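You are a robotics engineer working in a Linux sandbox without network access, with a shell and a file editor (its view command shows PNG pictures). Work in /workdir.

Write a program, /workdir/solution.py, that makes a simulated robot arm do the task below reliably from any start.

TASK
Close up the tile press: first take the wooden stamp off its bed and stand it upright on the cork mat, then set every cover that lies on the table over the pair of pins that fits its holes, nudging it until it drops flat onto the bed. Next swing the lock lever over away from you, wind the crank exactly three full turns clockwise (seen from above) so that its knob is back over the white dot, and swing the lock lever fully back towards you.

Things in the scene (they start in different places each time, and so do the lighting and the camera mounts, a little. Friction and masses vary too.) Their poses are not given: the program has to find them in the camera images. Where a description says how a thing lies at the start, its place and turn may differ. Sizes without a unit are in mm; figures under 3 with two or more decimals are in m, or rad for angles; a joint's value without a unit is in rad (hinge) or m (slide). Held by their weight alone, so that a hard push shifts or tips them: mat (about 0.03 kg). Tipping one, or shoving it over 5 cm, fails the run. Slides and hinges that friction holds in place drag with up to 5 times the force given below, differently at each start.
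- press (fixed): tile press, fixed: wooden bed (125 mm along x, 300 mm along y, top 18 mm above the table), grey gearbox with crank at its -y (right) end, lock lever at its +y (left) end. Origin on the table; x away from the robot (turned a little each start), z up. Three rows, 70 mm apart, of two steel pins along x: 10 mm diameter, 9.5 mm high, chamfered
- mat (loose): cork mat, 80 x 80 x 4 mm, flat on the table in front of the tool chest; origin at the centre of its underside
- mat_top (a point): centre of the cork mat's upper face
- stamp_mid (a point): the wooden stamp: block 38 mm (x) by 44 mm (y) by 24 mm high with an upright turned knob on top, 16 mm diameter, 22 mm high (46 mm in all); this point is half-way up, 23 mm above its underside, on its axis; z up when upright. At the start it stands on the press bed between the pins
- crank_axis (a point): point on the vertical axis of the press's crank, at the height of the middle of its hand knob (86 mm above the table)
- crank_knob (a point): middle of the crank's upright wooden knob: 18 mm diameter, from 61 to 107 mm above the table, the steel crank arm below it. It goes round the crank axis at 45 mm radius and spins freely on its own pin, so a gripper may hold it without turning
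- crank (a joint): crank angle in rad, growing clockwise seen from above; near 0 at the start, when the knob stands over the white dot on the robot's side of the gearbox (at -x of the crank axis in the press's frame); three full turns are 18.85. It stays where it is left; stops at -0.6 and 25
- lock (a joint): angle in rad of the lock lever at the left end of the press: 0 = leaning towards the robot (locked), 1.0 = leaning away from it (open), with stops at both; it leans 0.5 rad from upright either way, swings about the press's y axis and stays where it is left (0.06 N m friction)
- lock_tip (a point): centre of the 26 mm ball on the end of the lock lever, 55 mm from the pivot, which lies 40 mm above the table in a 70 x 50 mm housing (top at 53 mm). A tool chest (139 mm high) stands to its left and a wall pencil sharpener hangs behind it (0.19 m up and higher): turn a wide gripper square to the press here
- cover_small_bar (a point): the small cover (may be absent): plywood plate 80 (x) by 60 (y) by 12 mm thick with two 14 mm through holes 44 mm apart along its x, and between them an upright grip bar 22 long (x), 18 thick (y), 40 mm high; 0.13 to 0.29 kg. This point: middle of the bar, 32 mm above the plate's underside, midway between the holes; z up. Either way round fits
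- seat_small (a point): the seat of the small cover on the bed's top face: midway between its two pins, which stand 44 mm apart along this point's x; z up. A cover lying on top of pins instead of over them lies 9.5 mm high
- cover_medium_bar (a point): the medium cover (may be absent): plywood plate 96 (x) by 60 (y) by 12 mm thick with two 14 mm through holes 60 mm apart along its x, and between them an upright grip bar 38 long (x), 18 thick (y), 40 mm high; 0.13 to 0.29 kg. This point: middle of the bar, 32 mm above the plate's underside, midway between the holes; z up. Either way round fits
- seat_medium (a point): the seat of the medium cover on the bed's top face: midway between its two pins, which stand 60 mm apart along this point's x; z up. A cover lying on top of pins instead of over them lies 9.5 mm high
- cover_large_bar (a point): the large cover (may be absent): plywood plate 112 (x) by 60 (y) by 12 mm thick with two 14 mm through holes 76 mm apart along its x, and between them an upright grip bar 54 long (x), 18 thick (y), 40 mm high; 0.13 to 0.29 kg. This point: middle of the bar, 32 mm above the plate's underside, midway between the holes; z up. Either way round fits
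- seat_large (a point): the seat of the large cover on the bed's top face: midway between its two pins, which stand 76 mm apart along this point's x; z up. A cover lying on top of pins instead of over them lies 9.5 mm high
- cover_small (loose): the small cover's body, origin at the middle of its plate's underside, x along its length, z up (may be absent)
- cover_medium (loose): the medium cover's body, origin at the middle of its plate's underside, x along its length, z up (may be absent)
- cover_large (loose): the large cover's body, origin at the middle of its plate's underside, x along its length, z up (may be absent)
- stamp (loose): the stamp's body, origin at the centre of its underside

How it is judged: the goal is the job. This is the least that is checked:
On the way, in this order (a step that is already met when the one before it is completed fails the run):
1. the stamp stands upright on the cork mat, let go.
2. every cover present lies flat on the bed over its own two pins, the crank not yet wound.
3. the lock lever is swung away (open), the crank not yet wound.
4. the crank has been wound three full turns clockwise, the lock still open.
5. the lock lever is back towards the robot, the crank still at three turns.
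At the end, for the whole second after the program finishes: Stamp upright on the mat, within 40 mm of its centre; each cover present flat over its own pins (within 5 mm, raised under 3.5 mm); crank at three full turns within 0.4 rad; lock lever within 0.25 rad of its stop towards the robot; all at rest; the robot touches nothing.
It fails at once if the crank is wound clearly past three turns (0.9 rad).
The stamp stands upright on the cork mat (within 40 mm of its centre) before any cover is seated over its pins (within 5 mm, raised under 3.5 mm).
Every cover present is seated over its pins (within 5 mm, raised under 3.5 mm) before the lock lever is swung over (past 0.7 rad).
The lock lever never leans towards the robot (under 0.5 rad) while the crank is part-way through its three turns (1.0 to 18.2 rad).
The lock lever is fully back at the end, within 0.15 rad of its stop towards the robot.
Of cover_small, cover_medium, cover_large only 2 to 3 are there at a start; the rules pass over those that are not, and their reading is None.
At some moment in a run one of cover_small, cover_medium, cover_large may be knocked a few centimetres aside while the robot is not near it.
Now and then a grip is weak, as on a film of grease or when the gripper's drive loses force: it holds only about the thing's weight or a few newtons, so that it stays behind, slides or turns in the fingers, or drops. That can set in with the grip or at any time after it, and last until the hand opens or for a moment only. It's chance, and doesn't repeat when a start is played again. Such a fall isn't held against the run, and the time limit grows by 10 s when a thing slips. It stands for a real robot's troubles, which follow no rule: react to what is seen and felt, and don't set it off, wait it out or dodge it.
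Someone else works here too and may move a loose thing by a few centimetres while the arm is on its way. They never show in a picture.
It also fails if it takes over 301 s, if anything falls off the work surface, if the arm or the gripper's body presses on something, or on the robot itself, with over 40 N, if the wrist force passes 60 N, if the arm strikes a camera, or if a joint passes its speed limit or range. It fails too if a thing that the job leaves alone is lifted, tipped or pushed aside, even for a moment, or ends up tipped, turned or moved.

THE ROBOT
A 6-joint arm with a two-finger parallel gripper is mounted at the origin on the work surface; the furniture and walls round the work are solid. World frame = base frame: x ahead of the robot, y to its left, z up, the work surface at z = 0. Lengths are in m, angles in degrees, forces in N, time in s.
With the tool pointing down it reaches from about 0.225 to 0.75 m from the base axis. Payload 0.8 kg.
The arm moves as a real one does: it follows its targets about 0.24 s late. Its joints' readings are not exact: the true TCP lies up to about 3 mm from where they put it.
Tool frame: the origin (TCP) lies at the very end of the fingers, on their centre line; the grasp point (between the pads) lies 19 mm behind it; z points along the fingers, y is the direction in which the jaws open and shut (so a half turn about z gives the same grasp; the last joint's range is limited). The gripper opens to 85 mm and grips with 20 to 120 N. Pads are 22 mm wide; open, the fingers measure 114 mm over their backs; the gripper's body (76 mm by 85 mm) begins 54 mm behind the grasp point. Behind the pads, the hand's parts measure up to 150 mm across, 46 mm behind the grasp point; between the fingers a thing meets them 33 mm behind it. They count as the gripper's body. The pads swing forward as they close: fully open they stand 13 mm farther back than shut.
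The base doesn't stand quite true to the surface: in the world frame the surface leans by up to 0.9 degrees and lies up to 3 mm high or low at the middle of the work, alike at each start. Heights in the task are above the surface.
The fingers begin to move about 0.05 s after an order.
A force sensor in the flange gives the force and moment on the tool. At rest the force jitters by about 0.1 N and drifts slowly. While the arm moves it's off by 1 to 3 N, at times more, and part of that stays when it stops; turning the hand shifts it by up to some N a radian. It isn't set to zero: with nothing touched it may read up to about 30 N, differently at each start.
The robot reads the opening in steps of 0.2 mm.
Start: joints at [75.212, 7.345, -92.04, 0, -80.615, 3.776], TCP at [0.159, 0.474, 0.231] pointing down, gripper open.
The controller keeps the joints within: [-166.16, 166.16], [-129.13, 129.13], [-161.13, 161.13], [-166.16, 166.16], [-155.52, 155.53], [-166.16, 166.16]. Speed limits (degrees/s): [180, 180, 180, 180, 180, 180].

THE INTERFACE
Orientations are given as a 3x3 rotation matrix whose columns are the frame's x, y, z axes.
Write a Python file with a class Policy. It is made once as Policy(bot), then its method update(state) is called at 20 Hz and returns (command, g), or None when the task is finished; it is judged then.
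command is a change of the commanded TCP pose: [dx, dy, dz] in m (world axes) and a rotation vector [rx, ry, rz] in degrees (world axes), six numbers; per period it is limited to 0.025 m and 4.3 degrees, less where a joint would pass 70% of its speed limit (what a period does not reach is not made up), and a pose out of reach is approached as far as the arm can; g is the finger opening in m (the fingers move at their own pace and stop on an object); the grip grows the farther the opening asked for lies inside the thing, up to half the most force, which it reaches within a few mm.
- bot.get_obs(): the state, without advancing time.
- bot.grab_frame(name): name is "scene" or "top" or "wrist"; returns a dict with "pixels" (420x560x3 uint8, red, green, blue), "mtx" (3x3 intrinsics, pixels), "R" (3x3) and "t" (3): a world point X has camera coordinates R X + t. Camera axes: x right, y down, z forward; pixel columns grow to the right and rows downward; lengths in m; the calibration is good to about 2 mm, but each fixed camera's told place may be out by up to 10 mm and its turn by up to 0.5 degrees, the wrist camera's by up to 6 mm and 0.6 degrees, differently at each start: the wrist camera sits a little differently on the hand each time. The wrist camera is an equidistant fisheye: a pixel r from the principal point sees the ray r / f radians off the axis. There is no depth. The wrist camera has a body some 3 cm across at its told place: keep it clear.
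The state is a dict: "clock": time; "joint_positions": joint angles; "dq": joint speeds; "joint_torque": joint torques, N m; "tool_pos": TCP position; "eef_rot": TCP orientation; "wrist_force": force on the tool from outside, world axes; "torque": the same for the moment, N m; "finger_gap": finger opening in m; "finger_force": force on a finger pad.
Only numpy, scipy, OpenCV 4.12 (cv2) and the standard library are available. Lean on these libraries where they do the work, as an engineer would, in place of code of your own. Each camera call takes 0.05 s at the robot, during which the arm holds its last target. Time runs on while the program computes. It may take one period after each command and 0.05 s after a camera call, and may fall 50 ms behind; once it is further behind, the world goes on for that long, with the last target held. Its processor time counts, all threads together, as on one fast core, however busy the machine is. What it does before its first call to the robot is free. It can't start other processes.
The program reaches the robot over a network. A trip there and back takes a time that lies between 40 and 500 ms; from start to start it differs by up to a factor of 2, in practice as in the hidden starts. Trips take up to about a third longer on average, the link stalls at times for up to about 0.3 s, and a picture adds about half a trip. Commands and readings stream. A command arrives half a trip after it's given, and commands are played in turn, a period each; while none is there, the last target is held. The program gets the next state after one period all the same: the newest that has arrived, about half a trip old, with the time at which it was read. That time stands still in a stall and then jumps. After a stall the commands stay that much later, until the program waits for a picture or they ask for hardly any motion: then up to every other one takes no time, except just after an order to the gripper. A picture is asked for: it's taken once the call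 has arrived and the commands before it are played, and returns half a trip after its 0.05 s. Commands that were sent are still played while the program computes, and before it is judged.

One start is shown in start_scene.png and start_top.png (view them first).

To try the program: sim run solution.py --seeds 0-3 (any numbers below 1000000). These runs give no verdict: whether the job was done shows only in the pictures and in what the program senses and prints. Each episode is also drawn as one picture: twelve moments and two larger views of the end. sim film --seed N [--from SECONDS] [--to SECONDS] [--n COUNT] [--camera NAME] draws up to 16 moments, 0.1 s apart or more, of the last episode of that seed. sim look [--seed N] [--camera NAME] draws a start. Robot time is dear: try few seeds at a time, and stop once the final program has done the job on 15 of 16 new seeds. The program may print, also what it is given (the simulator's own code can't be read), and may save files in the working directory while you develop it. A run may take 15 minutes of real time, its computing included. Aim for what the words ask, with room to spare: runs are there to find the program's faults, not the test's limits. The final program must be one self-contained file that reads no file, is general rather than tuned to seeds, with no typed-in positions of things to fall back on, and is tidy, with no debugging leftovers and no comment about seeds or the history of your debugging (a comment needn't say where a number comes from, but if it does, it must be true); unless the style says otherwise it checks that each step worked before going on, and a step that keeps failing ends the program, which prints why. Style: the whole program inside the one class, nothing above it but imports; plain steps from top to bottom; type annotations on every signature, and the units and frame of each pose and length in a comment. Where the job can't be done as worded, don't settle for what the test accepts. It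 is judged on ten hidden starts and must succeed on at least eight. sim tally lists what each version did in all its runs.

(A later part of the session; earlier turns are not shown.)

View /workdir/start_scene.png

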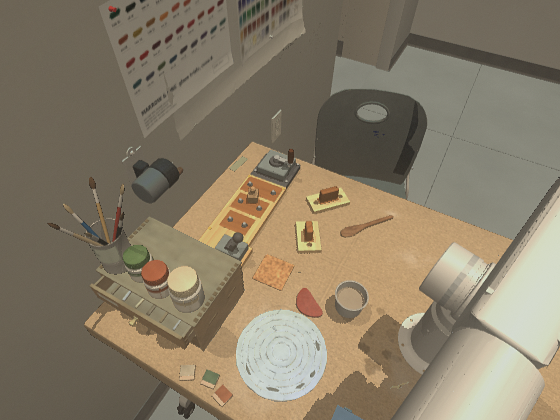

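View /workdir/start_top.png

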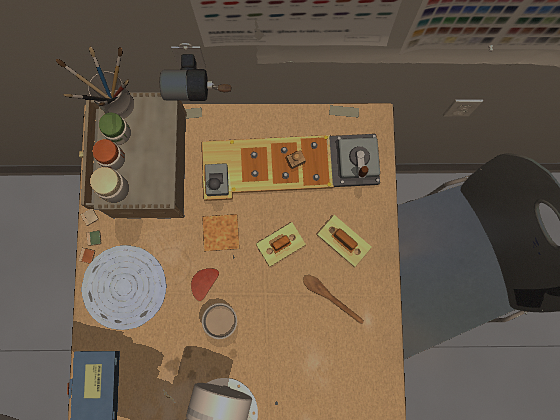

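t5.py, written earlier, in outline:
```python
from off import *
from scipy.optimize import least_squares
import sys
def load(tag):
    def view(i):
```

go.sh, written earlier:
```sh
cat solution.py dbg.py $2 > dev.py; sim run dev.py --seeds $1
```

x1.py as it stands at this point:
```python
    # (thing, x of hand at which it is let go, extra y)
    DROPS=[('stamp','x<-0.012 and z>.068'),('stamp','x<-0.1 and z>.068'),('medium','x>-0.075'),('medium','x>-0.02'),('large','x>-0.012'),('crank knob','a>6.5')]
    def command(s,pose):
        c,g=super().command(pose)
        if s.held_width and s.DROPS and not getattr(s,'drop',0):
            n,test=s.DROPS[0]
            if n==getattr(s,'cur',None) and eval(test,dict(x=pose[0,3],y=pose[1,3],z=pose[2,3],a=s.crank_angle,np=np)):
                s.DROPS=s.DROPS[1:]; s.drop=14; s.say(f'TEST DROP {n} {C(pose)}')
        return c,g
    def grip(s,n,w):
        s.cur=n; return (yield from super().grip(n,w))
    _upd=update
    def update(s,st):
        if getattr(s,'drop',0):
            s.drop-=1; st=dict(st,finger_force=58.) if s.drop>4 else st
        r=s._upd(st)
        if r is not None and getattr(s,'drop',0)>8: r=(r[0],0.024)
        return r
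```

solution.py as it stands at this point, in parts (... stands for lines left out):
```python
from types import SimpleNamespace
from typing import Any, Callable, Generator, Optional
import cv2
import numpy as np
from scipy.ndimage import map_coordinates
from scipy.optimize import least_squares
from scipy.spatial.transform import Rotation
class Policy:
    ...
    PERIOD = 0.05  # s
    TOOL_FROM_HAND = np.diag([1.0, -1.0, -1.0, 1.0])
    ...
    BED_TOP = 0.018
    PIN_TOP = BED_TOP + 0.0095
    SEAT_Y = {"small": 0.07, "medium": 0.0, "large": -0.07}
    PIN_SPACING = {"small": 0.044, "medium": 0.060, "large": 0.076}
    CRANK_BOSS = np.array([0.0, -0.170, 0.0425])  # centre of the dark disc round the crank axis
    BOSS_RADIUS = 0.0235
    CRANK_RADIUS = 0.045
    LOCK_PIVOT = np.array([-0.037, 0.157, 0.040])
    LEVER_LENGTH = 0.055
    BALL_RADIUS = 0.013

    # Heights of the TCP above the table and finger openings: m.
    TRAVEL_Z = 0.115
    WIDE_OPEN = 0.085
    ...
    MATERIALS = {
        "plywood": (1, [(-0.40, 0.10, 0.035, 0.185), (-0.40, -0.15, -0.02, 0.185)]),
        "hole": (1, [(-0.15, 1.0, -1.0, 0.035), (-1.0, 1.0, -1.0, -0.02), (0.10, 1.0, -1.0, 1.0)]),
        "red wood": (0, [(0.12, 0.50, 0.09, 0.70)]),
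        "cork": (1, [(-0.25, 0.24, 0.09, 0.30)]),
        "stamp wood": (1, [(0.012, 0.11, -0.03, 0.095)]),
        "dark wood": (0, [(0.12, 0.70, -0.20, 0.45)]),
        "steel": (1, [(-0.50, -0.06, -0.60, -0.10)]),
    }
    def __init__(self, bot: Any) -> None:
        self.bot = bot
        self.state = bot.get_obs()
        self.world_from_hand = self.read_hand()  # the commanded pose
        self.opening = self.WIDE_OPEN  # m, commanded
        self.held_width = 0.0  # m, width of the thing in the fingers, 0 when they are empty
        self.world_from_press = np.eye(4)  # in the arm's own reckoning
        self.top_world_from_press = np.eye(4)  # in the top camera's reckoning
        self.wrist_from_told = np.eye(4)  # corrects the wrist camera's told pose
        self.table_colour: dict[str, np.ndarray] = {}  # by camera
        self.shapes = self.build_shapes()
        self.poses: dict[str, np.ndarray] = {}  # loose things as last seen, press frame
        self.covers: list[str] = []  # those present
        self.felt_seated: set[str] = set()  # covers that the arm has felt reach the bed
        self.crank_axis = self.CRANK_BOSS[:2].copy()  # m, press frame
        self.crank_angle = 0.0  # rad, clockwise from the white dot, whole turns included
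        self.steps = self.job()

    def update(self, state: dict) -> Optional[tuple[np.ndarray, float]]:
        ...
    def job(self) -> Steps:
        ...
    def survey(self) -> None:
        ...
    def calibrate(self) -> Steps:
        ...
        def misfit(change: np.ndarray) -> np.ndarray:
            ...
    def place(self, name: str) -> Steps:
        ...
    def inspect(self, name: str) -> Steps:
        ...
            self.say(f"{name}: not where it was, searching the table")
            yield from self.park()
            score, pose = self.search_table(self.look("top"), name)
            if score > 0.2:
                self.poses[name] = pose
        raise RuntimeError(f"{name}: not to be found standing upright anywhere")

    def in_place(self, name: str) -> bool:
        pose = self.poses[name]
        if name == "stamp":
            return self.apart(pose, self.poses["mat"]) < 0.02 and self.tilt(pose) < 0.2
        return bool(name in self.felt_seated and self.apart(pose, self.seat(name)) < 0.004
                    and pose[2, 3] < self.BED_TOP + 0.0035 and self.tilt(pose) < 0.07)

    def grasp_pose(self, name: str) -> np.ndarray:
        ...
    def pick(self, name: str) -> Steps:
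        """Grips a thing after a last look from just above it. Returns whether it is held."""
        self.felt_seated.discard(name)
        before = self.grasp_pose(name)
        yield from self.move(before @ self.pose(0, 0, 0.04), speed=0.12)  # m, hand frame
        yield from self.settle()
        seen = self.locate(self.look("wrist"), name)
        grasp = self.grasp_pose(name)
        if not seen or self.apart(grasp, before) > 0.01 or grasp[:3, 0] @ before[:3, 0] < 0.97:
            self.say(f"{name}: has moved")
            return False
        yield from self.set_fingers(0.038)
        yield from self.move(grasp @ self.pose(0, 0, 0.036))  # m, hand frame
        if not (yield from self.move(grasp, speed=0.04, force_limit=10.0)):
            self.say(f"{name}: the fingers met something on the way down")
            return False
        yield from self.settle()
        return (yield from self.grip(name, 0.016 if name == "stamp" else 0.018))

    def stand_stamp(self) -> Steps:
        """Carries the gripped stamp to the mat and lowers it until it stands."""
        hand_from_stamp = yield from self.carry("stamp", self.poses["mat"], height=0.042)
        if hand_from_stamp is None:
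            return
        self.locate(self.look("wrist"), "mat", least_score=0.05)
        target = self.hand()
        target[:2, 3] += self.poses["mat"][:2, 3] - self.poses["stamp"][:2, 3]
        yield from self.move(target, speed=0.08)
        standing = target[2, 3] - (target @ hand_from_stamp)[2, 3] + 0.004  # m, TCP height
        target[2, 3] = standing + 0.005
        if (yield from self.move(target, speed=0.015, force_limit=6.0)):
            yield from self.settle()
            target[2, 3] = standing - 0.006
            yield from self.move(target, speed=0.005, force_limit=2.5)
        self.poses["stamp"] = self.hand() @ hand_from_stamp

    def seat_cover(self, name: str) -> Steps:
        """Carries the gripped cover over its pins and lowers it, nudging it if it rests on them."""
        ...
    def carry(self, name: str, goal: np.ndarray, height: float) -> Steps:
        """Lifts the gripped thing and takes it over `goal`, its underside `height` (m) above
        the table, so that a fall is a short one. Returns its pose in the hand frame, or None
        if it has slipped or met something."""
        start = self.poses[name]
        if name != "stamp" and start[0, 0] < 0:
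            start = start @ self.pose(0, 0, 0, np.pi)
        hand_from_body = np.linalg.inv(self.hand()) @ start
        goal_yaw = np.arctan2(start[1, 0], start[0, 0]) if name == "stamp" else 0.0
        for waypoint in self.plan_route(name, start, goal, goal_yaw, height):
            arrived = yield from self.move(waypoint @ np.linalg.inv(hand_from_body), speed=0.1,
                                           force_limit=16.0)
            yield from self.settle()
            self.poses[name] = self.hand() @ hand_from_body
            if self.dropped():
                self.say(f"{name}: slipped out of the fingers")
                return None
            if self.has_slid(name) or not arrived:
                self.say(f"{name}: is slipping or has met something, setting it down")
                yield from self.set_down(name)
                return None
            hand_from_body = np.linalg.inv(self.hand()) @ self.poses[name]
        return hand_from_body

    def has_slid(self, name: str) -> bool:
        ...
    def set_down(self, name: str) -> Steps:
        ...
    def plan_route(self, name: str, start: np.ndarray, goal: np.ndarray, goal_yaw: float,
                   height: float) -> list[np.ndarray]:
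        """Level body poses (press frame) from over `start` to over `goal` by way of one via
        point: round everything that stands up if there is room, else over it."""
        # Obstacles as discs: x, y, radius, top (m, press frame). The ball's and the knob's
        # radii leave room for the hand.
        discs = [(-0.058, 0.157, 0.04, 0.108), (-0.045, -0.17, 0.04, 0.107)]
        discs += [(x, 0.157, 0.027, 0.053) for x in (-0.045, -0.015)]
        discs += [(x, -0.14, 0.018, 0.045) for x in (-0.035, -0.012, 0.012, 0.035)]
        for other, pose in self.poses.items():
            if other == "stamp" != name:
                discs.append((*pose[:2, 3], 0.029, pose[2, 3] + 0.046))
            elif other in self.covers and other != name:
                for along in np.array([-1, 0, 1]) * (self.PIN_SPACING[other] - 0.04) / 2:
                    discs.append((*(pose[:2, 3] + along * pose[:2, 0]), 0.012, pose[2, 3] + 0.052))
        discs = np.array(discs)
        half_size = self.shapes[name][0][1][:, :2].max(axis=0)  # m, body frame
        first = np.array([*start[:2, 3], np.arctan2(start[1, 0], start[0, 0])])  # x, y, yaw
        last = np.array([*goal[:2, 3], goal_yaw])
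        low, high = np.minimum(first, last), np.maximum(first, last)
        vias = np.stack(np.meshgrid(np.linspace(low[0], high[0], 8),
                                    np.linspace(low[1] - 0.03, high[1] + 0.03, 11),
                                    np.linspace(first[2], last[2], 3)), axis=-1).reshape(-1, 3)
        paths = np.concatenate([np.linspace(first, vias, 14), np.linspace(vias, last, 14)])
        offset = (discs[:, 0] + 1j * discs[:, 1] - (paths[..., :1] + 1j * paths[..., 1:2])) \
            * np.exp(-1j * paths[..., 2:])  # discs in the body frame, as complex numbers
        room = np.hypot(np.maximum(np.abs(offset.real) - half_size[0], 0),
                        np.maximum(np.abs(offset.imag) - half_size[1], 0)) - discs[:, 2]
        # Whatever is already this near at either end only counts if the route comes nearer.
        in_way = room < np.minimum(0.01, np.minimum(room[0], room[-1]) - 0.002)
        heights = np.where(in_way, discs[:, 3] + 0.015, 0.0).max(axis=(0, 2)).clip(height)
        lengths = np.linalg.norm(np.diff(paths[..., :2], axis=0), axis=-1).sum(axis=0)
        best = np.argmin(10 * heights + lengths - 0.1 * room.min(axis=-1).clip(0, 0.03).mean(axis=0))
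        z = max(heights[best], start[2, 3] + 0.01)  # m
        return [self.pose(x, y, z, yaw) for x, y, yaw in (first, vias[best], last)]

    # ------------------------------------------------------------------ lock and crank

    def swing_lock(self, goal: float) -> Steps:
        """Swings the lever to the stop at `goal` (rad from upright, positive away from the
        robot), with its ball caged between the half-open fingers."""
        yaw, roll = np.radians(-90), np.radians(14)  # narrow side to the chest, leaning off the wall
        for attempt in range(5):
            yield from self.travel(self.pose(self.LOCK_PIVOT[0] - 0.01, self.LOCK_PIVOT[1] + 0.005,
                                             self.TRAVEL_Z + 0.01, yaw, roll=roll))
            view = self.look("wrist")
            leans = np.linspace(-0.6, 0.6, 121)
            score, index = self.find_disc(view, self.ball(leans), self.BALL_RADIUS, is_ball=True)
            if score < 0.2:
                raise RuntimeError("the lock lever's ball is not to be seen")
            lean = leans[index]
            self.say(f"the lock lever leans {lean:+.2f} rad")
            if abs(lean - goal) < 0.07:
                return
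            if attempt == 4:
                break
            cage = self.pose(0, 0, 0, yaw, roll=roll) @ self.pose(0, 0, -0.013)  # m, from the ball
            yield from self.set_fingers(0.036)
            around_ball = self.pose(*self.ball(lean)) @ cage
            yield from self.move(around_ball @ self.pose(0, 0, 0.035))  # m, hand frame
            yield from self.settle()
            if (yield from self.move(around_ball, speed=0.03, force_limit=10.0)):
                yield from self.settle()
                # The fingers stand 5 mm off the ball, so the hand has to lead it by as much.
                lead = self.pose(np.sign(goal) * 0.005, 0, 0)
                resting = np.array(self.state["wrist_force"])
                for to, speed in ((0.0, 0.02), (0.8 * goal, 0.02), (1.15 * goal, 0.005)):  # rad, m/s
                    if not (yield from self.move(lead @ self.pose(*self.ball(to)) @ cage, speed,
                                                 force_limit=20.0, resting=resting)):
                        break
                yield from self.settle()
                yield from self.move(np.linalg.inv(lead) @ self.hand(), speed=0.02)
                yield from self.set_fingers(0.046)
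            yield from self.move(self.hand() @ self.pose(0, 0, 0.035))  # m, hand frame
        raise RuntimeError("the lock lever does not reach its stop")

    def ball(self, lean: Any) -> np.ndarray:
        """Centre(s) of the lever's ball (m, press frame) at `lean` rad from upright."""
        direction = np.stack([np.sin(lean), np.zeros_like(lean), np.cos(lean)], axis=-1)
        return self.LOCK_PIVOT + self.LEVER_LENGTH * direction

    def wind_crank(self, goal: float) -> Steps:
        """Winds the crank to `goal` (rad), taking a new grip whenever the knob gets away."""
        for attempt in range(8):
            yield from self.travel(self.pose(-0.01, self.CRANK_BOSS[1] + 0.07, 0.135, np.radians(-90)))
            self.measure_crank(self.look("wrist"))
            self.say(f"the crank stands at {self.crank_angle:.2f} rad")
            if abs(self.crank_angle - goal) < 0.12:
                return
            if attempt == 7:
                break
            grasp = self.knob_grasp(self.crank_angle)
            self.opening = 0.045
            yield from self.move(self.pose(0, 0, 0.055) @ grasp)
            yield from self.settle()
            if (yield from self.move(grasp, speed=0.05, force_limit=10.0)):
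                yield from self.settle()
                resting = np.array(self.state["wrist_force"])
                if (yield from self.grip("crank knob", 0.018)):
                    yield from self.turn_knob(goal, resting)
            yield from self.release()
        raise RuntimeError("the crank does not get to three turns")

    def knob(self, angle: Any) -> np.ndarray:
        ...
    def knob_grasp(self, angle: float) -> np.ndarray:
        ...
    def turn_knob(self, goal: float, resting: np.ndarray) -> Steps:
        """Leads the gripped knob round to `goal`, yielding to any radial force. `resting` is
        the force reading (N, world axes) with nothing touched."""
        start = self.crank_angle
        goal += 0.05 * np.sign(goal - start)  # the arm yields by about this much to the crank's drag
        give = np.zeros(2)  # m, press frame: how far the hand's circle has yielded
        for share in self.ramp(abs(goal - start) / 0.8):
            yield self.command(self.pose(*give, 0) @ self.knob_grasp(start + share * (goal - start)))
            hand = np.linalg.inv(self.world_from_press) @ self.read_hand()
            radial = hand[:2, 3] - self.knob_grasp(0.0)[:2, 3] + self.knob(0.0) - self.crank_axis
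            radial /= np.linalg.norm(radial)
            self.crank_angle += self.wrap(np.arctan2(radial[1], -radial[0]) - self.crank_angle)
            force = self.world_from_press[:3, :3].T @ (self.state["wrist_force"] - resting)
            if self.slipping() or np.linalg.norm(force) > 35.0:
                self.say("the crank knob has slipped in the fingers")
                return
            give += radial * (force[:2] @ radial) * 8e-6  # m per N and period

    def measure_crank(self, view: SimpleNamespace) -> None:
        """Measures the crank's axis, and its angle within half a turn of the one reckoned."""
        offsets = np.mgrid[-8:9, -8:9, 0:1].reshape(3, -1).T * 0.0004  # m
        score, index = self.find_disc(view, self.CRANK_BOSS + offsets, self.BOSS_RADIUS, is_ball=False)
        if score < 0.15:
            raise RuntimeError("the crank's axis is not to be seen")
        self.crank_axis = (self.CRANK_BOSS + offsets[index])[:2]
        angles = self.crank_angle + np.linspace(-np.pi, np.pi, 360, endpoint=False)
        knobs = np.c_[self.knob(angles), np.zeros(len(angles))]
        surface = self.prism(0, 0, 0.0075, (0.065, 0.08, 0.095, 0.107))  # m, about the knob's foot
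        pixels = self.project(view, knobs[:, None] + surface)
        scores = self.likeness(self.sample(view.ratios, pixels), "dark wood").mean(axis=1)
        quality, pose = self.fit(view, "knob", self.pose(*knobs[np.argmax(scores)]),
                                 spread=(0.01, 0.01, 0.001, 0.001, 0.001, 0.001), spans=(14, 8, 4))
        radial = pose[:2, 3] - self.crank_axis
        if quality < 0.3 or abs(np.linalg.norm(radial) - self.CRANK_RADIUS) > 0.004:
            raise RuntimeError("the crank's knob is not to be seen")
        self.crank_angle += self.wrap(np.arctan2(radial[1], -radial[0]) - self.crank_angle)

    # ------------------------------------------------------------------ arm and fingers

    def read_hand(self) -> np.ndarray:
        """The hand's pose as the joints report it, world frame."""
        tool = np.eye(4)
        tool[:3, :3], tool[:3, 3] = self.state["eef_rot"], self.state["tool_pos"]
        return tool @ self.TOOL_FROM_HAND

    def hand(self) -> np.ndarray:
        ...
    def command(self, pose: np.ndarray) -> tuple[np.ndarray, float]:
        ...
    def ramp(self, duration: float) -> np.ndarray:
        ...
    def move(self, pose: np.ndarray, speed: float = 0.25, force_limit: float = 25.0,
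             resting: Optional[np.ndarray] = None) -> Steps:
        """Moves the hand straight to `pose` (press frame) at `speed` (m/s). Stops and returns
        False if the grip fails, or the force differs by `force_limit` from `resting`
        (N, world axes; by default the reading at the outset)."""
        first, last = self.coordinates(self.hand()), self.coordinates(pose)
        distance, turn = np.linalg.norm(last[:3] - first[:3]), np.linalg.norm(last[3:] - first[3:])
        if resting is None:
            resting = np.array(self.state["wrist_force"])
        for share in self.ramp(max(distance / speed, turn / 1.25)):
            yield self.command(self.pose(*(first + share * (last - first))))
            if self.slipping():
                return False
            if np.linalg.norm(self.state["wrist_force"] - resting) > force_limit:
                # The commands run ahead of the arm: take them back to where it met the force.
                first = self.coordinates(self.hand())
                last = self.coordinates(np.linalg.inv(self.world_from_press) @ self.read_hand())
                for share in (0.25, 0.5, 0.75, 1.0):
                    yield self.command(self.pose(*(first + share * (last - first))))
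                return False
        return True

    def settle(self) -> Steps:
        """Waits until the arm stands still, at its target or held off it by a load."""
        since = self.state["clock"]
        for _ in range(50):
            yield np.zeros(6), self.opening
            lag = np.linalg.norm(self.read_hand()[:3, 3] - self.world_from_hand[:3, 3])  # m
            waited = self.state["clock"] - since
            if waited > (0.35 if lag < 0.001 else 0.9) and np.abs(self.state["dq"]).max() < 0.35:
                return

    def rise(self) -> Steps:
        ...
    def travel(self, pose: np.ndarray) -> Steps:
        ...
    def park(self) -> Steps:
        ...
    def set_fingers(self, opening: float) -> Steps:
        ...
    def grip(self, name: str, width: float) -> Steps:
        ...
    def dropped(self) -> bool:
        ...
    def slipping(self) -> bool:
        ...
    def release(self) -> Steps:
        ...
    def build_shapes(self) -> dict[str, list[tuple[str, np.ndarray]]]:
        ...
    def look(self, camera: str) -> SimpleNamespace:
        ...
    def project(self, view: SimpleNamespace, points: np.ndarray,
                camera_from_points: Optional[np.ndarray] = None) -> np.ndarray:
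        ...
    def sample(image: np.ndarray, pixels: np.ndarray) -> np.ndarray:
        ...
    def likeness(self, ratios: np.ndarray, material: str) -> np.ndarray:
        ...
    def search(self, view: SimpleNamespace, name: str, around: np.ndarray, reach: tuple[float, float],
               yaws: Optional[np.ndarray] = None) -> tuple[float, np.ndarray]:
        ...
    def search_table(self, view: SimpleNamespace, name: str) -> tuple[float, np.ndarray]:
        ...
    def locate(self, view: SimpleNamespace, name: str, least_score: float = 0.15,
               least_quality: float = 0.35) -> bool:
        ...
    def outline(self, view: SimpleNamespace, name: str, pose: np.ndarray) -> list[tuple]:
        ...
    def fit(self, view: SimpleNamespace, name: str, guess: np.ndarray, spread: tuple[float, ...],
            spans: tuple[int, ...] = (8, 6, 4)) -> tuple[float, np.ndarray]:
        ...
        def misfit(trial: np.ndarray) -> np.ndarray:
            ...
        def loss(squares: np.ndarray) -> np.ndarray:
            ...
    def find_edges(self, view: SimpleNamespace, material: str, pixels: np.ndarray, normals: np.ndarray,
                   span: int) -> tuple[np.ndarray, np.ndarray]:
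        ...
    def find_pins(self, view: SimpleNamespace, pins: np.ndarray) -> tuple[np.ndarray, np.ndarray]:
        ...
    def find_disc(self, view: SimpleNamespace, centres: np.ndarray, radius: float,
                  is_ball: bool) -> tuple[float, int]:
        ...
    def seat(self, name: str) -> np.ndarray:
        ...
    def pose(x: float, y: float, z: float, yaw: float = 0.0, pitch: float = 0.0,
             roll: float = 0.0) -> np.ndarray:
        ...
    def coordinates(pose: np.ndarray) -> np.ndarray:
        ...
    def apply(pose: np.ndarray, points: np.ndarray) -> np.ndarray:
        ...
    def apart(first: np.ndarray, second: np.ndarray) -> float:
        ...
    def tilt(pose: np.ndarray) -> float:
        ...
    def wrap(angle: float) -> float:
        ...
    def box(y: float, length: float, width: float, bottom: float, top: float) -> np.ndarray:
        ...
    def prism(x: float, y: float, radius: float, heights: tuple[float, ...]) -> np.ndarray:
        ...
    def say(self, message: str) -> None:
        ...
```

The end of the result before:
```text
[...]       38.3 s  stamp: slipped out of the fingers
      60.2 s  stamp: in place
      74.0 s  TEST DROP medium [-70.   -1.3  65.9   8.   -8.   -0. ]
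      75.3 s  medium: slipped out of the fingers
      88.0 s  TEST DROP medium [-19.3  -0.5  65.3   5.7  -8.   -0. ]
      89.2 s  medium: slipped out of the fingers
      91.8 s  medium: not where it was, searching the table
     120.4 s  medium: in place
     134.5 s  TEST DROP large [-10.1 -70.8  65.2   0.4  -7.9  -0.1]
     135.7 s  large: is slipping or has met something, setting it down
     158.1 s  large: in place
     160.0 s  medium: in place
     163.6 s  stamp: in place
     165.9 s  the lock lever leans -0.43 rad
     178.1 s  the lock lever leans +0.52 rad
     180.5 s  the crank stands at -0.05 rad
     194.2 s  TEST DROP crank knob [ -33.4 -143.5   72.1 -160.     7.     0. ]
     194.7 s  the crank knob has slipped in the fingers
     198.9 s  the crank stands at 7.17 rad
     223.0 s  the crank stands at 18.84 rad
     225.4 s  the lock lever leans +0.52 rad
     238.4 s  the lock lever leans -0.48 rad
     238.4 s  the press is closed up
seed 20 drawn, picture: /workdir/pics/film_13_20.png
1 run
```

```bash
cd /workdir; grep -E -A14 'slipped out|is slipping' data/r12/log.txt | cut -c1-140 | grep -v 'search mat'; python3 - <<'E'
from t5 import *
D,p,view=load(12); L=D['log']; F=np.array([s['wrist_force'] for s,_,_ in L]); t=np.array([s['clock'] for s,_,_ in L])
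n=np.linalg.norm(F-np.median(F,0),axis=1); print(t[n>24].round(1))
E
```

```text
25.0 #10 == stamp: slipped out of the fingers
27.2 #11 search stamp 0.71 [  1.7 -38.9  18.  -30.    0.    0. ]
27.2 #11 fit stamp 0.99 [  1.  -38.7  17.9 -23.1  -0.   -0. ] from [  1.7 -38.9  18.  -30.    0.    0. ]
27.2 #11 fit mat 0.92 [-172.1  182.7   -1.1   -4.    -0.    -0. ] from [-172.   182.     0.    -7.5    0.     0. ]
27.2 #11 search medium 0.74 [-184.9   -3.6    0.     7.5    0.     0. ]
27.2 #11 fit medium 0.9 [-182.9   -3.8   -0.6   11.6    0.     0. ] from [-184.9   -3.6    0.     7.5    0.     0. ]
27.2 #11 search large 0.08 [-158. -144.    0.  -45.    0.    0.]
28.9 #12 search stamp 0.69 [  3.  -38.7  18.  -30.    0.    0. ]
28.9 #12 fit stamp 0.97 [  1.1 -38.7  17.8 -23.    0.    0. ] from [  3.  -38.7  18.  -30.    0.    0. ]
33.4 #13 fit stamp 0.65 [  1.2 -38.6  41.2 -23.   -0.    0. ] from [  1.1 -38.7  42.  -23.    0.    0. ]
33.4 #13 fit stamp 0.6 [  3.  -37.4  34.1 -23.    0.   -0. ] from [  1.1 -38.7  33.  -23.    0.    0. ]
33.4 #13 fit stamp 0.49 [  4.8 -35.9  25.8 -23.   -0.   -0. ] from [  1.1 -38.7  25.  -23.    0.    0. ]
33.4 #13 fit stamp 0.26 [  5.3 -37.7  17.  -22.9  -0.    0. ] from [  1.1 -38.7  17.  -23.    0.    0. ]
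33.4 #13 fit stamp 0.54 [  2.6 -39.4  41.5 -23.2 -11.4   0. ] from [  8.  -41.7  42.8 -23.  -11.5   0. ]
--
38.3 #14 == stamp: slipped out of the fingers
40.8 #15 search stamp 0.64 [-88.9  74.1   0.  -15.    0.    0. ]
40.8 #15 fit stamp 0.81 [-87.4  71.8   0.  -16.5  -0.   -0. ] from [-88.9  74.1   0.  -15.    0.    0. ]
40.8 #15 fit mat 0.92 [-172.6  181.2   -2.    -4.1    0.    -0. ] from [-172.1  178.7    0.    -7.5    0.     0. ]
40.8 #15 search medium 0.55 [-182.9   -5.8    0.    15.     0.     0. ]
40.8 #15 fit medium 0.82 [-183.6   -4.7   -0.2   12.3   -0.    -0. ] from [-182.9   -5.8    0.    15.     0.     0. ]
40.8 #15 search large 0.06 [-158. -146.    0.  -60.    0.    0.]
42.8 #16 search stamp 0.64 [-85.4  73.8   0.  -15.    0.    0. ]
42.8 #16 fit stamp 0.91 [-86.6  72.1  -0.3 -15.8  -0.    0. ] from [-85.4  73.8   0.  -15.    0.    0. ]
47.4 #17 fit stamp 0.65 [-86.5  72.1  41.5 -15.9  -0.    0. ] from [-86.6  72.1  42.  -15.8   0.    0. ]
47.4 #17 fit stamp 0.67 [-84.8  73.3  33.8 -16.    0.    0. ] from [-86.6  72.1  33.  -15.8   0.    0. ]
47.4 #17 fit stamp 0.45 [-82.9  74.6  25.6 -16.   -0.    0. ] from [-86.6  72.1  25.  -15.8   0.    0. ]
47.4 #17 fit stamp 0.36 [-80.9  75.7  17.6 -15.9   0.    0. ] from [-86.6  72.1  17.  -15.8   0.    0. ]
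47.4 #17 fit stamp 0.52 [-85.4  71.6  41.7 -16.2 -11.5   0.1] from [-79.3  70.   42.8 -15.8 -11.5   0. ]
--
75.3 #25 == medium: slipped out of the fingers
77.9 #26 search medium 0.53 [-93.4  -2.5  18.   15.    0.    0. ]
77.9 #26 fit medium 0.56 [-93.1  -2.7  17.8  13.5  -0.   -0. ] from [-93.4  -2.5  18.   15.    0.    0. ]
77.9 #26 fit medium 0.96 [-91.4  -2.   10.9  13.4 -11.9  -1.7] from [-93.4  -2.5  24.   15.    0.    0. ]
77.9 #26 fit medium 0.96 [-91.5  -2.   10.8  13.4 -11.9  -1.7] from [-96.4  -3.4  24.3  15.   11.5   0. ]
77.9 #26 fit medium 0.96 [-91.4  -2.   10.9  13.4 -12.   -1.7] from [-90.3  -1.7  24.3  15.  -11.5  -0. ]
77.9 #26 fit medium 0.96 [-91.4  -2.   10.8  13.4 -11.9  -1.7] from [-94.2   0.5  24.3  15.    0.   11.5]
77.9 #26 fit medium 0.96 [-91.5  -2.   10.8  13.4 -11.9  -1.7] from [-92.6  -5.6  24.3  15.    0.  -11.5]
77.9 #26 search large 0.09 [-190.6 -234.7    0.    45.     0.     0. ]
80.3 #27 search medium 0.74 [-91.4   0.    0.   15.    0.    0. ]
80.3 #27 fit medium 0.39 [-92.8  -1.7   0.4  13.2  -0.   -0. ] from [-91.4   0.    0.   15.    0.    0. ]
80.3 #27 fit medium 0.8 [-91.4  -2.3   9.8  13.8 -11.1  -2.8] from [-91.4   0.    6.   15.    0.    0. ]
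80.3 #27 fit medium 0.41 [-91.3  -2.4   7.3  13.    6.   -3. ] from [-94.5  -0.8   6.3  15.   11.5   0. ]
80.3 #27 fit medium 0.8 [-91.4  -2.2   9.9  13.8 -11.2  -2.8] from [-88.3   0.8   6.3  15.  -11.5  -0. ]
--
89.2 #29 == medium: slipped out of the fingers
91.8 #30 search medium 0.33 [ 30.  70.  18. -90.   0.   0.]
91.8 #30 fit medium 0.21 [ 28.8  72.9  18.  -89.3  -0.   -0. ] from [ 30.  70.  18. -90.   0.   0.]
91.8 #30 fit medium 0.39 [ 33.3  78.1  13.1 -89.3  21.4  19. ] from [ 30.  70.  24. -90.   0.   0.]
91.8 #30 fit medium 0.26 [ 30.   77.4  15.1 -84.2  22.3   0.9] from [ 30.   73.2  24.3 -90.   11.5   0. ]
91.8 #30 fit medium 0.38 [ 34.   78.4  12.3 -89.4  21.2  22.2] from [ 30.   66.8  24.3 -90.  -11.5   0. ]
91.8 #30 fit medium 0.39 [ 36.6  80.3   8.3 -89.3  20.7  32.3] from [ 33.2  70.   24.3 -90.    0.   11.5]
91.8 #30 fit medium 0.26 [ 29.9  77.   16.1 -84.1  22.4   0.6] from [ 26.8  70.   24.3 -90.    0.  -11.5]
91.8 #30 == medium: not where it was, searching the table
97.0 #31 search medium 0.82 [-92.  -6.   0.   0.   0.   0.]
100.1 #32 search medium 0.71 [-96.  -4.   0.   0.   0.   0.]
100.1 #32 fit medium 0.55 [-94.5  -3.5   0.3   1.2  -0.    0. ] from [-96.  -4.   0.   0.   0.   0.]
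100.1 #32 fit medium 0.91 [-92.4  -3.8   8.5  -0.  -12.    0. ] from [-96.  -4.   6.   0.   0.   0.]
100.1 #32 fit medium 0.61 [-97.4  -3.6  15.3   0.3  11.1   1.9] from [-99.2  -4.    6.3   0.   11.5   0. ]
100.1 #32 fit medium 0.91 [-92.4  -3.8   8.6  -0.1 -12.1   0. ] from [-92.8  -4.    6.3   0.  -11.5   0. ]
--
135.7 #42 == large: is slipping or has met something, setting it down
136.8 #42 stopped [ -2.4 -71.1  66.7   0.2  -7.3  -0. ] to [  2.1 -70.   15.9   0.2  -7.9  -0.1]
139.3 #43 search large 0.72 [-25.6 -70.6  18.    0.    0.    0. ]
139.3 #43 fit large 0.69 [-21.9 -71.3  18.3   1.1   0.   -0.1] from [-25.6 -70.6  18.    0.    0.    0. ]
139.3 #43 fit large 0.92 [-22.7 -72.   24.9   1.9   8.7  -0.2] from [-25.6 -70.6  24.    0.    0.    0. ]
139.3 #43 fit large 0.92 [-22.7 -72.   24.9   1.9   8.7  -0.2] from [-28.8 -70.6  24.3   0.   11.5   0. ]
139.3 #43 fit large 0.92 [-22.7 -72.   24.8   1.9   8.7  -0.2] from [-22.4 -70.6  24.3   0.  -11.5   0. ]
139.3 #43 fit large 0.75 [-22.7 -70.7  25.3   1.6   9.2   6.8] from [-25.6 -67.4  24.3   0.    0.   11.5]
139.3 #43 fit large 0.92 [-22.7 -72.   24.8   1.9   8.7  -0.2] from [-25.6 -73.8  24.3   0.    0.  -11.5]
141.1 #44 search large 0.7 [-28.7 -72.   18.    0.    0.    0. ]
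141.1 #44 fit large 0.62 [-21.7 -71.7  18.2   1.6   0.   -0.1] from [-28.7 -72.   18.    0.    0.    0. ]
141.1 #44 fit large 0.91 [-22.6 -72.2  24.7   2.    9.   -0.3] from [-28.7 -72.   24.    0.    0.    0. ]
141.1 #44 fit large 0.91 [-22.6 -72.2  24.7   2.    9.   -0.3] from [-31.9 -72.   24.3   0.   11.5   0. ]
141.1 #44 fit large 0.91 [-22.6 -72.2  24.7   2.    9.   -0.3] from [-25.5 -72.   24.3   0.  -11.5   0. ]
[135.3 135.4 135.4 135.5 135.5 135.6 135.6 135.7 135.7 136.1 136.2 136.2 136.3 136.3 136.4 136.4 136.5 136.5 136.6 136.6 136.7 136.7 136.8 136.8 136.9 136.9 137.  174.9
 174.9 175.  175.  175.1 175.1 175.2]
```

```bash
cd /workdir; python3 - <<'E'
s=open('solution.py').read()
def rep(a,b):
    global s
    assert a in s,a
    s=s.replace(a,b)
rep("-0.037, 0.157, 0.040","-0.036, 0.157, 0.040")
rep('''        for waypoint in self.plan_route(name, start, goal, goal_yaw, height):
            arrived = yield from self.move(waypoint @ np.linalg.inv(hand_from_body), speed=0.1,
                                           force_limit=16.0)
            yield from self.settle()
            self.poses[name] = self.hand() @ hand_from_body
            if self.dropped():
                self.say(f"{name}: slipped out of the fingers")
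                return None
''','''        for waypoint in self.plan_route(name, start, goal, goal_yaw, height):
            arrived = yield from self.move(waypoint @ np.linalg.inv(hand_from_body), speed=0.07,
                                           force_limit=15.0)
            self.poses[name] = self.hand_reading() @ hand_from_body  # where it would have fallen
            yield from self.settle()
            if self.dropped():
                self.say(f"{name}: slipped out of the fingers")
                return None
            self.poses[name] = self.hand() @ hand_from_body
''')
rep("np.linalg.inv(self.world_from_press) @ self.read_hand()","self.hand_reading()")
rep('''    def read_hand(self) -> np.ndarray:
        """The hand's pose as the joints report it, world frame."""''','''    def hand_reading(self) -> np.ndarray:
        """The hand's pose as the joints report it, press frame."""''')
rep("        return tool @ self.TOOL_FROM_HAND","        return np.linalg.inv(self.world_from_press) @ tool @ self.TOOL_FROM_HAND")
rep("self.read_hand()[:3, 3] - self.world_from_hand[:3, 3]","self.hand_reading()[:3, 3] - self.hand()[:3, 3]")
rep('''        self.world_from_hand = self.read_hand()  # the commanded pose
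''','')
rep('''        self.wrist_from_told = np.eye(4)  # corrects the wrist camera's told pose
''','''        self.wrist_from_told = np.eye(4)  # corrects the wrist camera's told pose
        self.world_from_hand = self.hand_reading()  # the commanded pose
''')
rep("felt_seated","felt_down")
rep("# covers that the arm has felt reach the bed","# things the arm has felt reach the mat or the bed")
rep('''            return self.apart(pose, self.poses["mat"]) < 0.02 and self.tilt(pose) < 0.2
        return bool(name in self.felt_down and self.apart(pose, self.seat(name)) < 0.004
                    and pose[2, 3] < self.BED_TOP + 0.0035 and self.tilt(pose) < 0.07)
''','''            looks_right = self.apart(pose, self.poses["mat"]) < 0.02 and self.tilt(pose) < 0.2
        else:
            looks_right = (self.apart(pose, self.seat(name)) < 0.004 and self.tilt(pose) < 0.07
                           and pose[2, 3] < self.BED_TOP + 0.0035)
        return looks_right and name in self.felt_down
''')
rep('''    def in_place(self, name: str) -> bool:
''','''    def in_place(self, name: str) -> bool:
        """Whether a thing was both felt to land where it belongs and last seen there."""
''')
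rep('''force_limit=2.5)
        self.poses["stamp"] = self.hand() @ hand_from_stamp
''','''force_limit=2.5)
        self.poses["stamp"] = self.hand() @ hand_from_stamp
        if not self.dropped() and self.poses["stamp"][2, 3] < 0.015:
            self.felt_down.add("stamp")
''')
rep('''        if name in self.felt_down:
            quality,''','''        if name in self.covers and name in self.felt_down:
            quality,''')
rep('''        best = np.argmin(10 * heights + lengths - 0.1 * room.min(axis=-1).clip(0, 0.03).mean(axis=0))
''','''        # Other people's things stand on the robot's side of the work: do not swing out there.
        rear = paths[..., 0] - np.abs(np.stack([np.cos(paths[..., 2]), np.sin(paths[..., 2])], -1)) @ half_size
        swing = rear[0] - rear.min(axis=0)  # m
        best = np.argmin(10 * heights + lengths + 3 * swing - room.min(axis=-1).clip(0, 0.03).mean(axis=0))
''')
# lock
a=s.index('    def swing_lock('); b=s.index('    def ball(')
s=s[:a]+'''    def swing_lock(self, goal: float) -> Steps:
        """Swings the lever to the stop at `goal` (rad from upright, positive away from the
        robot), until it is seen to be there."""
        leans = np.linspace(-0.6, 0.6, 121)  # rad
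        for attempt in range(5):
            x, y = self.LOCK_PIVOT[:2] + (-0.01, 0.005 - 0.005 * attempt)  # m, press frame
            yield from self.travel(self.pose(x, y, self.TRAVEL_Z + 0.01) @ self.lock_turn())
            score, index = self.find_disc(self.look("wrist"), self.ball(leans), self.BALL_RADIUS, is_ball=True)
            if score < 0.25:
                self.say("the lock lever's ball does not show")
                continue
            self.say(f"the lock lever leans {leans[index]:+.2f} rad")
            if abs(leans[index] - goal) < 0.07:
                return
            yield from self.push_lever(leans[index], goal)
        raise RuntimeError("the lock lever is not seen at its stop after several tries")

    def push_lever(self, lean: float, goal: float) -> Steps:
        """Cages the ball between half-open fingers and pushes it from `lean` to `goal` (rad)."""
        ball_from_hand = self.lock_turn() @ self.pose(0, 0, -0.013)  # m
        back_off = self.pose(0, 0, 0.038)  # m, hand frame
        yield from self.set_fingers(0.036)
        around_ball = self.pose(*self.ball(lean)) @ ball_from_hand
        yield from self.move(around_ball @ back_off)
        yield from self.settle()
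        if (yield from self.move(around_ball, speed=0.03, force_limit=10.0)):
            yield from self.settle()
            # The fingers stand 5 mm off the ball, so the hand has to lead it by as much.
            lead = self.pose(np.sign(goal) * 0.005, 0, 0)
            resting = np.array(self.state["wrist_force"])
            for to, speed in ((0.0, 0.02), (0.8 * goal, 0.02), (1.12 * goal, 0.005)):  # rad, m/s
                if not (yield from self.move(lead @ self.pose(*self.ball(to)) @ ball_from_hand, speed,
                                             force_limit=20.0, resting=resting)):
                    break
            yield from self.settle()
            yield from self.move(np.linalg.inv(lead) @ self.hand(), speed=0.02)
            yield from self.set_fingers(0.046)
        yield from self.move(self.hand() @ back_off)

    def lock_turn(self) -> np.ndarray:
        """The hand's turn at the lock (press frame): its narrow side towards the tool chest,
        leaning away from the pencil sharpener."""
        return self.pose(0, 0, 0, np.radians(-90), roll=np.radians(14))

'''+s[b:]
rep('''            yield from self.travel(self.pose(-0.01, self.CRANK_BOSS[1] + 0.07, 0.135, np.radians(-90)))
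            self.measure_crank(self.look("wrist"))
''','''            y = self.CRANK_BOSS[1] + 0.07 - 0.015 * (attempt % 2)  # m, puts the camera over the axis
            yield from self.travel(self.pose(-0.01, y, 0.135, np.radians(-90)))
            if not self.measure_crank(self.look("wrist")):
                self.say("the crank's axis or knob does not show")
                continue
''')
rep('''            if attempt == 7:
                break
''','')
rep('"the crank does not get to three turns"','"the crank is not seen at three turns after several tries"')
rep('def measure_crank(self, view: SimpleNamespace) -> None:','def measure_crank(self, view: SimpleNamespace) -> bool:')
rep('''of the one reckoned."""''','''of the one reckoned.
        Returns whether both showed."""''')
rep('''raise RuntimeError("the crank's axis is not to be seen")''','return False')
rep('''            raise RuntimeError("the crank's knob is not to be seen")
        self.crank_angle += self.wrap(np.arctan2(radial[1], -radial[0]) - self.crank_angle)
''','''            return False
        self.crank_angle += self.wrap(np.arctan2(radial[1], -radial[0]) - self.crank_angle)
        return True
''')
open('solution.py','w').write(s)
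E
sed "s/PLAN/[('crank knob','a>0.9'),('crank knob','a>2.6'),('crank knob','a>4.1'),('crank knob','a>8.2'),('crank knob','a>11.5')]/" x_drop.py | sed 's/(r\[0\],0.024)/(r[0],0.03)/' > x1.py; cat >> x1.py <<'E'
    def job(s):
        s.survey(); yield from s.calibrate(); yield from s.swing_lock(.5); yield from s.wind_crank(6*np.pi)
E
sh go.sh 12 x1.py; grep -E 'knob|disc|stands' data/r13/log.txt
```

```text
seed 12: ran (116.9 s, 0.86 s of it while the program computed)
  peaks (forces smoothed over 0.04 s; joint_speed as a share of its limit): {'wrist_N': 27.34, 'joint_speed': 0.41}; upsets: ['cover_small knocked at 15.2 s']
  printed:
    tag 13
       0.0 s  found the press, the stamp, the mat and the covers ['small', 'medium', 'large']
      16.1 s  calibrated on 36 pin sightings, 0.17 px off
      18.1 s  the lock lever leans -0.45 rad
      30.4 s  the lock lever leans +0.50 rad
      33.0 s  the crank stands at 0.01 rad
      39.7 s  TEST DROP crank knob [  -7.1 -124.4   72.1 -160.     7.     0. ]
      40.2 s  the crank knob has slipped in the fingers
      44.2 s  the crank stands at 1.13 rad
      51.8 s  TEST DROP crank knob [  48.3 -164.4   72.1 -160.     7.     0. ]
      52.3 s  the crank knob has slipped in the fingers
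      56.6 s  the crank stands at 3.34 rad
      63.3 s  TEST DROP crank knob [   8.2 -213.9   72.1 -160.     7.     0. ]
      63.8 s  the crank knob has slipped in the fingers
      67.9 s  the crank stands at 4.32 rad
      78.7 s  TEST DROP crank knob [  34.7 -134.7   72.1 -160.     7.     0. ]
      79.2 s  the crank knob has slipped in the fingers
      83.5 s  the crank stands at 8.89 rad
      92.3 s  TEST DROP crank knob [ -32.9 -197.    72.1 -160.     7.     0. ]
      92.8 s  the crank knob has slipped in the fingers
      97.0 s  the crank stands at 12.19 rad
     115.2 s  the crank stands at 18.84 rad
seed 12 drawn, picture: /workdir/pics/film_14_12.png
1 run
18.1 #8 disc 0.84 [-0.0599  0.157   0.0895]
30.4 #9 disc 0.96 [-0.0096  0.157   0.0883]
33.0 #10 disc 0.87 [ 0.0012 -0.1692  0.0425]
33.0 #10 fit knob 0.78 [ -44.7 -168.6   -0.3   -0.     0.     0. ] from [ -43.8 -168.4    0.     0.     0.     0. ]
33.0 #10 == the crank stands at 0.01 rad
39.7 #10 == TEST DROP crank knob [  -7.1 -124.4   72.1 -160.     7.     0. ]
40.2 #10 == the crank knob has slipped in the fingers
44.2 #11 disc 0.85 [ 0.0016 -0.1692  0.0425]
44.2 #11 fit knob 0.74 [ -18.1 -127.1   -0.1    0.    -0.    -0. ] from [ -18.4 -128.9    0.     0.     0.     0. ]
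44.2 #11 == the crank stands at 1.13 rad
51.8 #11 == TEST DROP crank knob [  48.3 -164.4   72.1 -160.     7.     0. ]
52.3 #11 == the crank knob has slipped in the fingers
56.6 #12 disc 0.84 [ 0.0012 -0.17    0.0425]
56.6 #12 fit knob 0.64 [  47.5 -179.1   -0.4   -0.     0.     0. ] from [  45.3 -178.8    0.     0.     0.     0. ]
56.6 #12 == the crank stands at 3.34 rad
63.3 #12 == TEST DROP crank knob [   8.2 -213.9   72.1 -160.     7.     0. ]
63.8 #12 == the crank knob has slipped in the fingers
67.9 #13 disc 0.84 [ 0.0012 -0.1696  0.0425]
67.9 #13 fit knob 0.69 [  19.1 -213.1   -0.4   -0.     0.     0. ] from [  17.2 -211.7    0.     0.     0.     0. ]
67.9 #13 == the crank stands at 4.32 rad
78.7 #13 == TEST DROP crank knob [  34.7 -134.7   72.1 -160.     7.     0. ]
79.2 #13 == the crank knob has slipped in the fingers
83.5 #14 disc 0.85 [ 0.0012 -0.17    0.0425]
83.5 #14 fit knob 0.72 [  42.1 -146.    -0.4   -0.     0.    -0. ] from [  40.1 -147.3    0.     0.     0.     0. ]
83.5 #14 == the crank stands at 8.89 rad
92.3 #14 == TEST DROP crank knob [ -32.9 -197.    72.1 -160.     7.     0. ]
92.8 #14 == the crank knob has slipped in the fingers
97.0 #15 disc 0.87 [ 0.0012 -0.1692  0.0425]
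97.0 #15 fit knob 0.77 [ -41.4 -186.    -0.3    0.     0.    -0. ] from [ -40.7 -185.6    0.     0.     0.     0. ]
97.0 #15 == the crank stands at 12.19 rad
115.2 #16 disc 0.87 [ 0.0012 -0.17    0.0425]
115.2 #16 fit knob 0.77 [ -44.7 -170.6   -0.2   -0.     0.     0. ] from [ -43.8 -170.7    0.     0.     0.     0. ]
115.2 #16 == the crank stands at 18.84 rad
```

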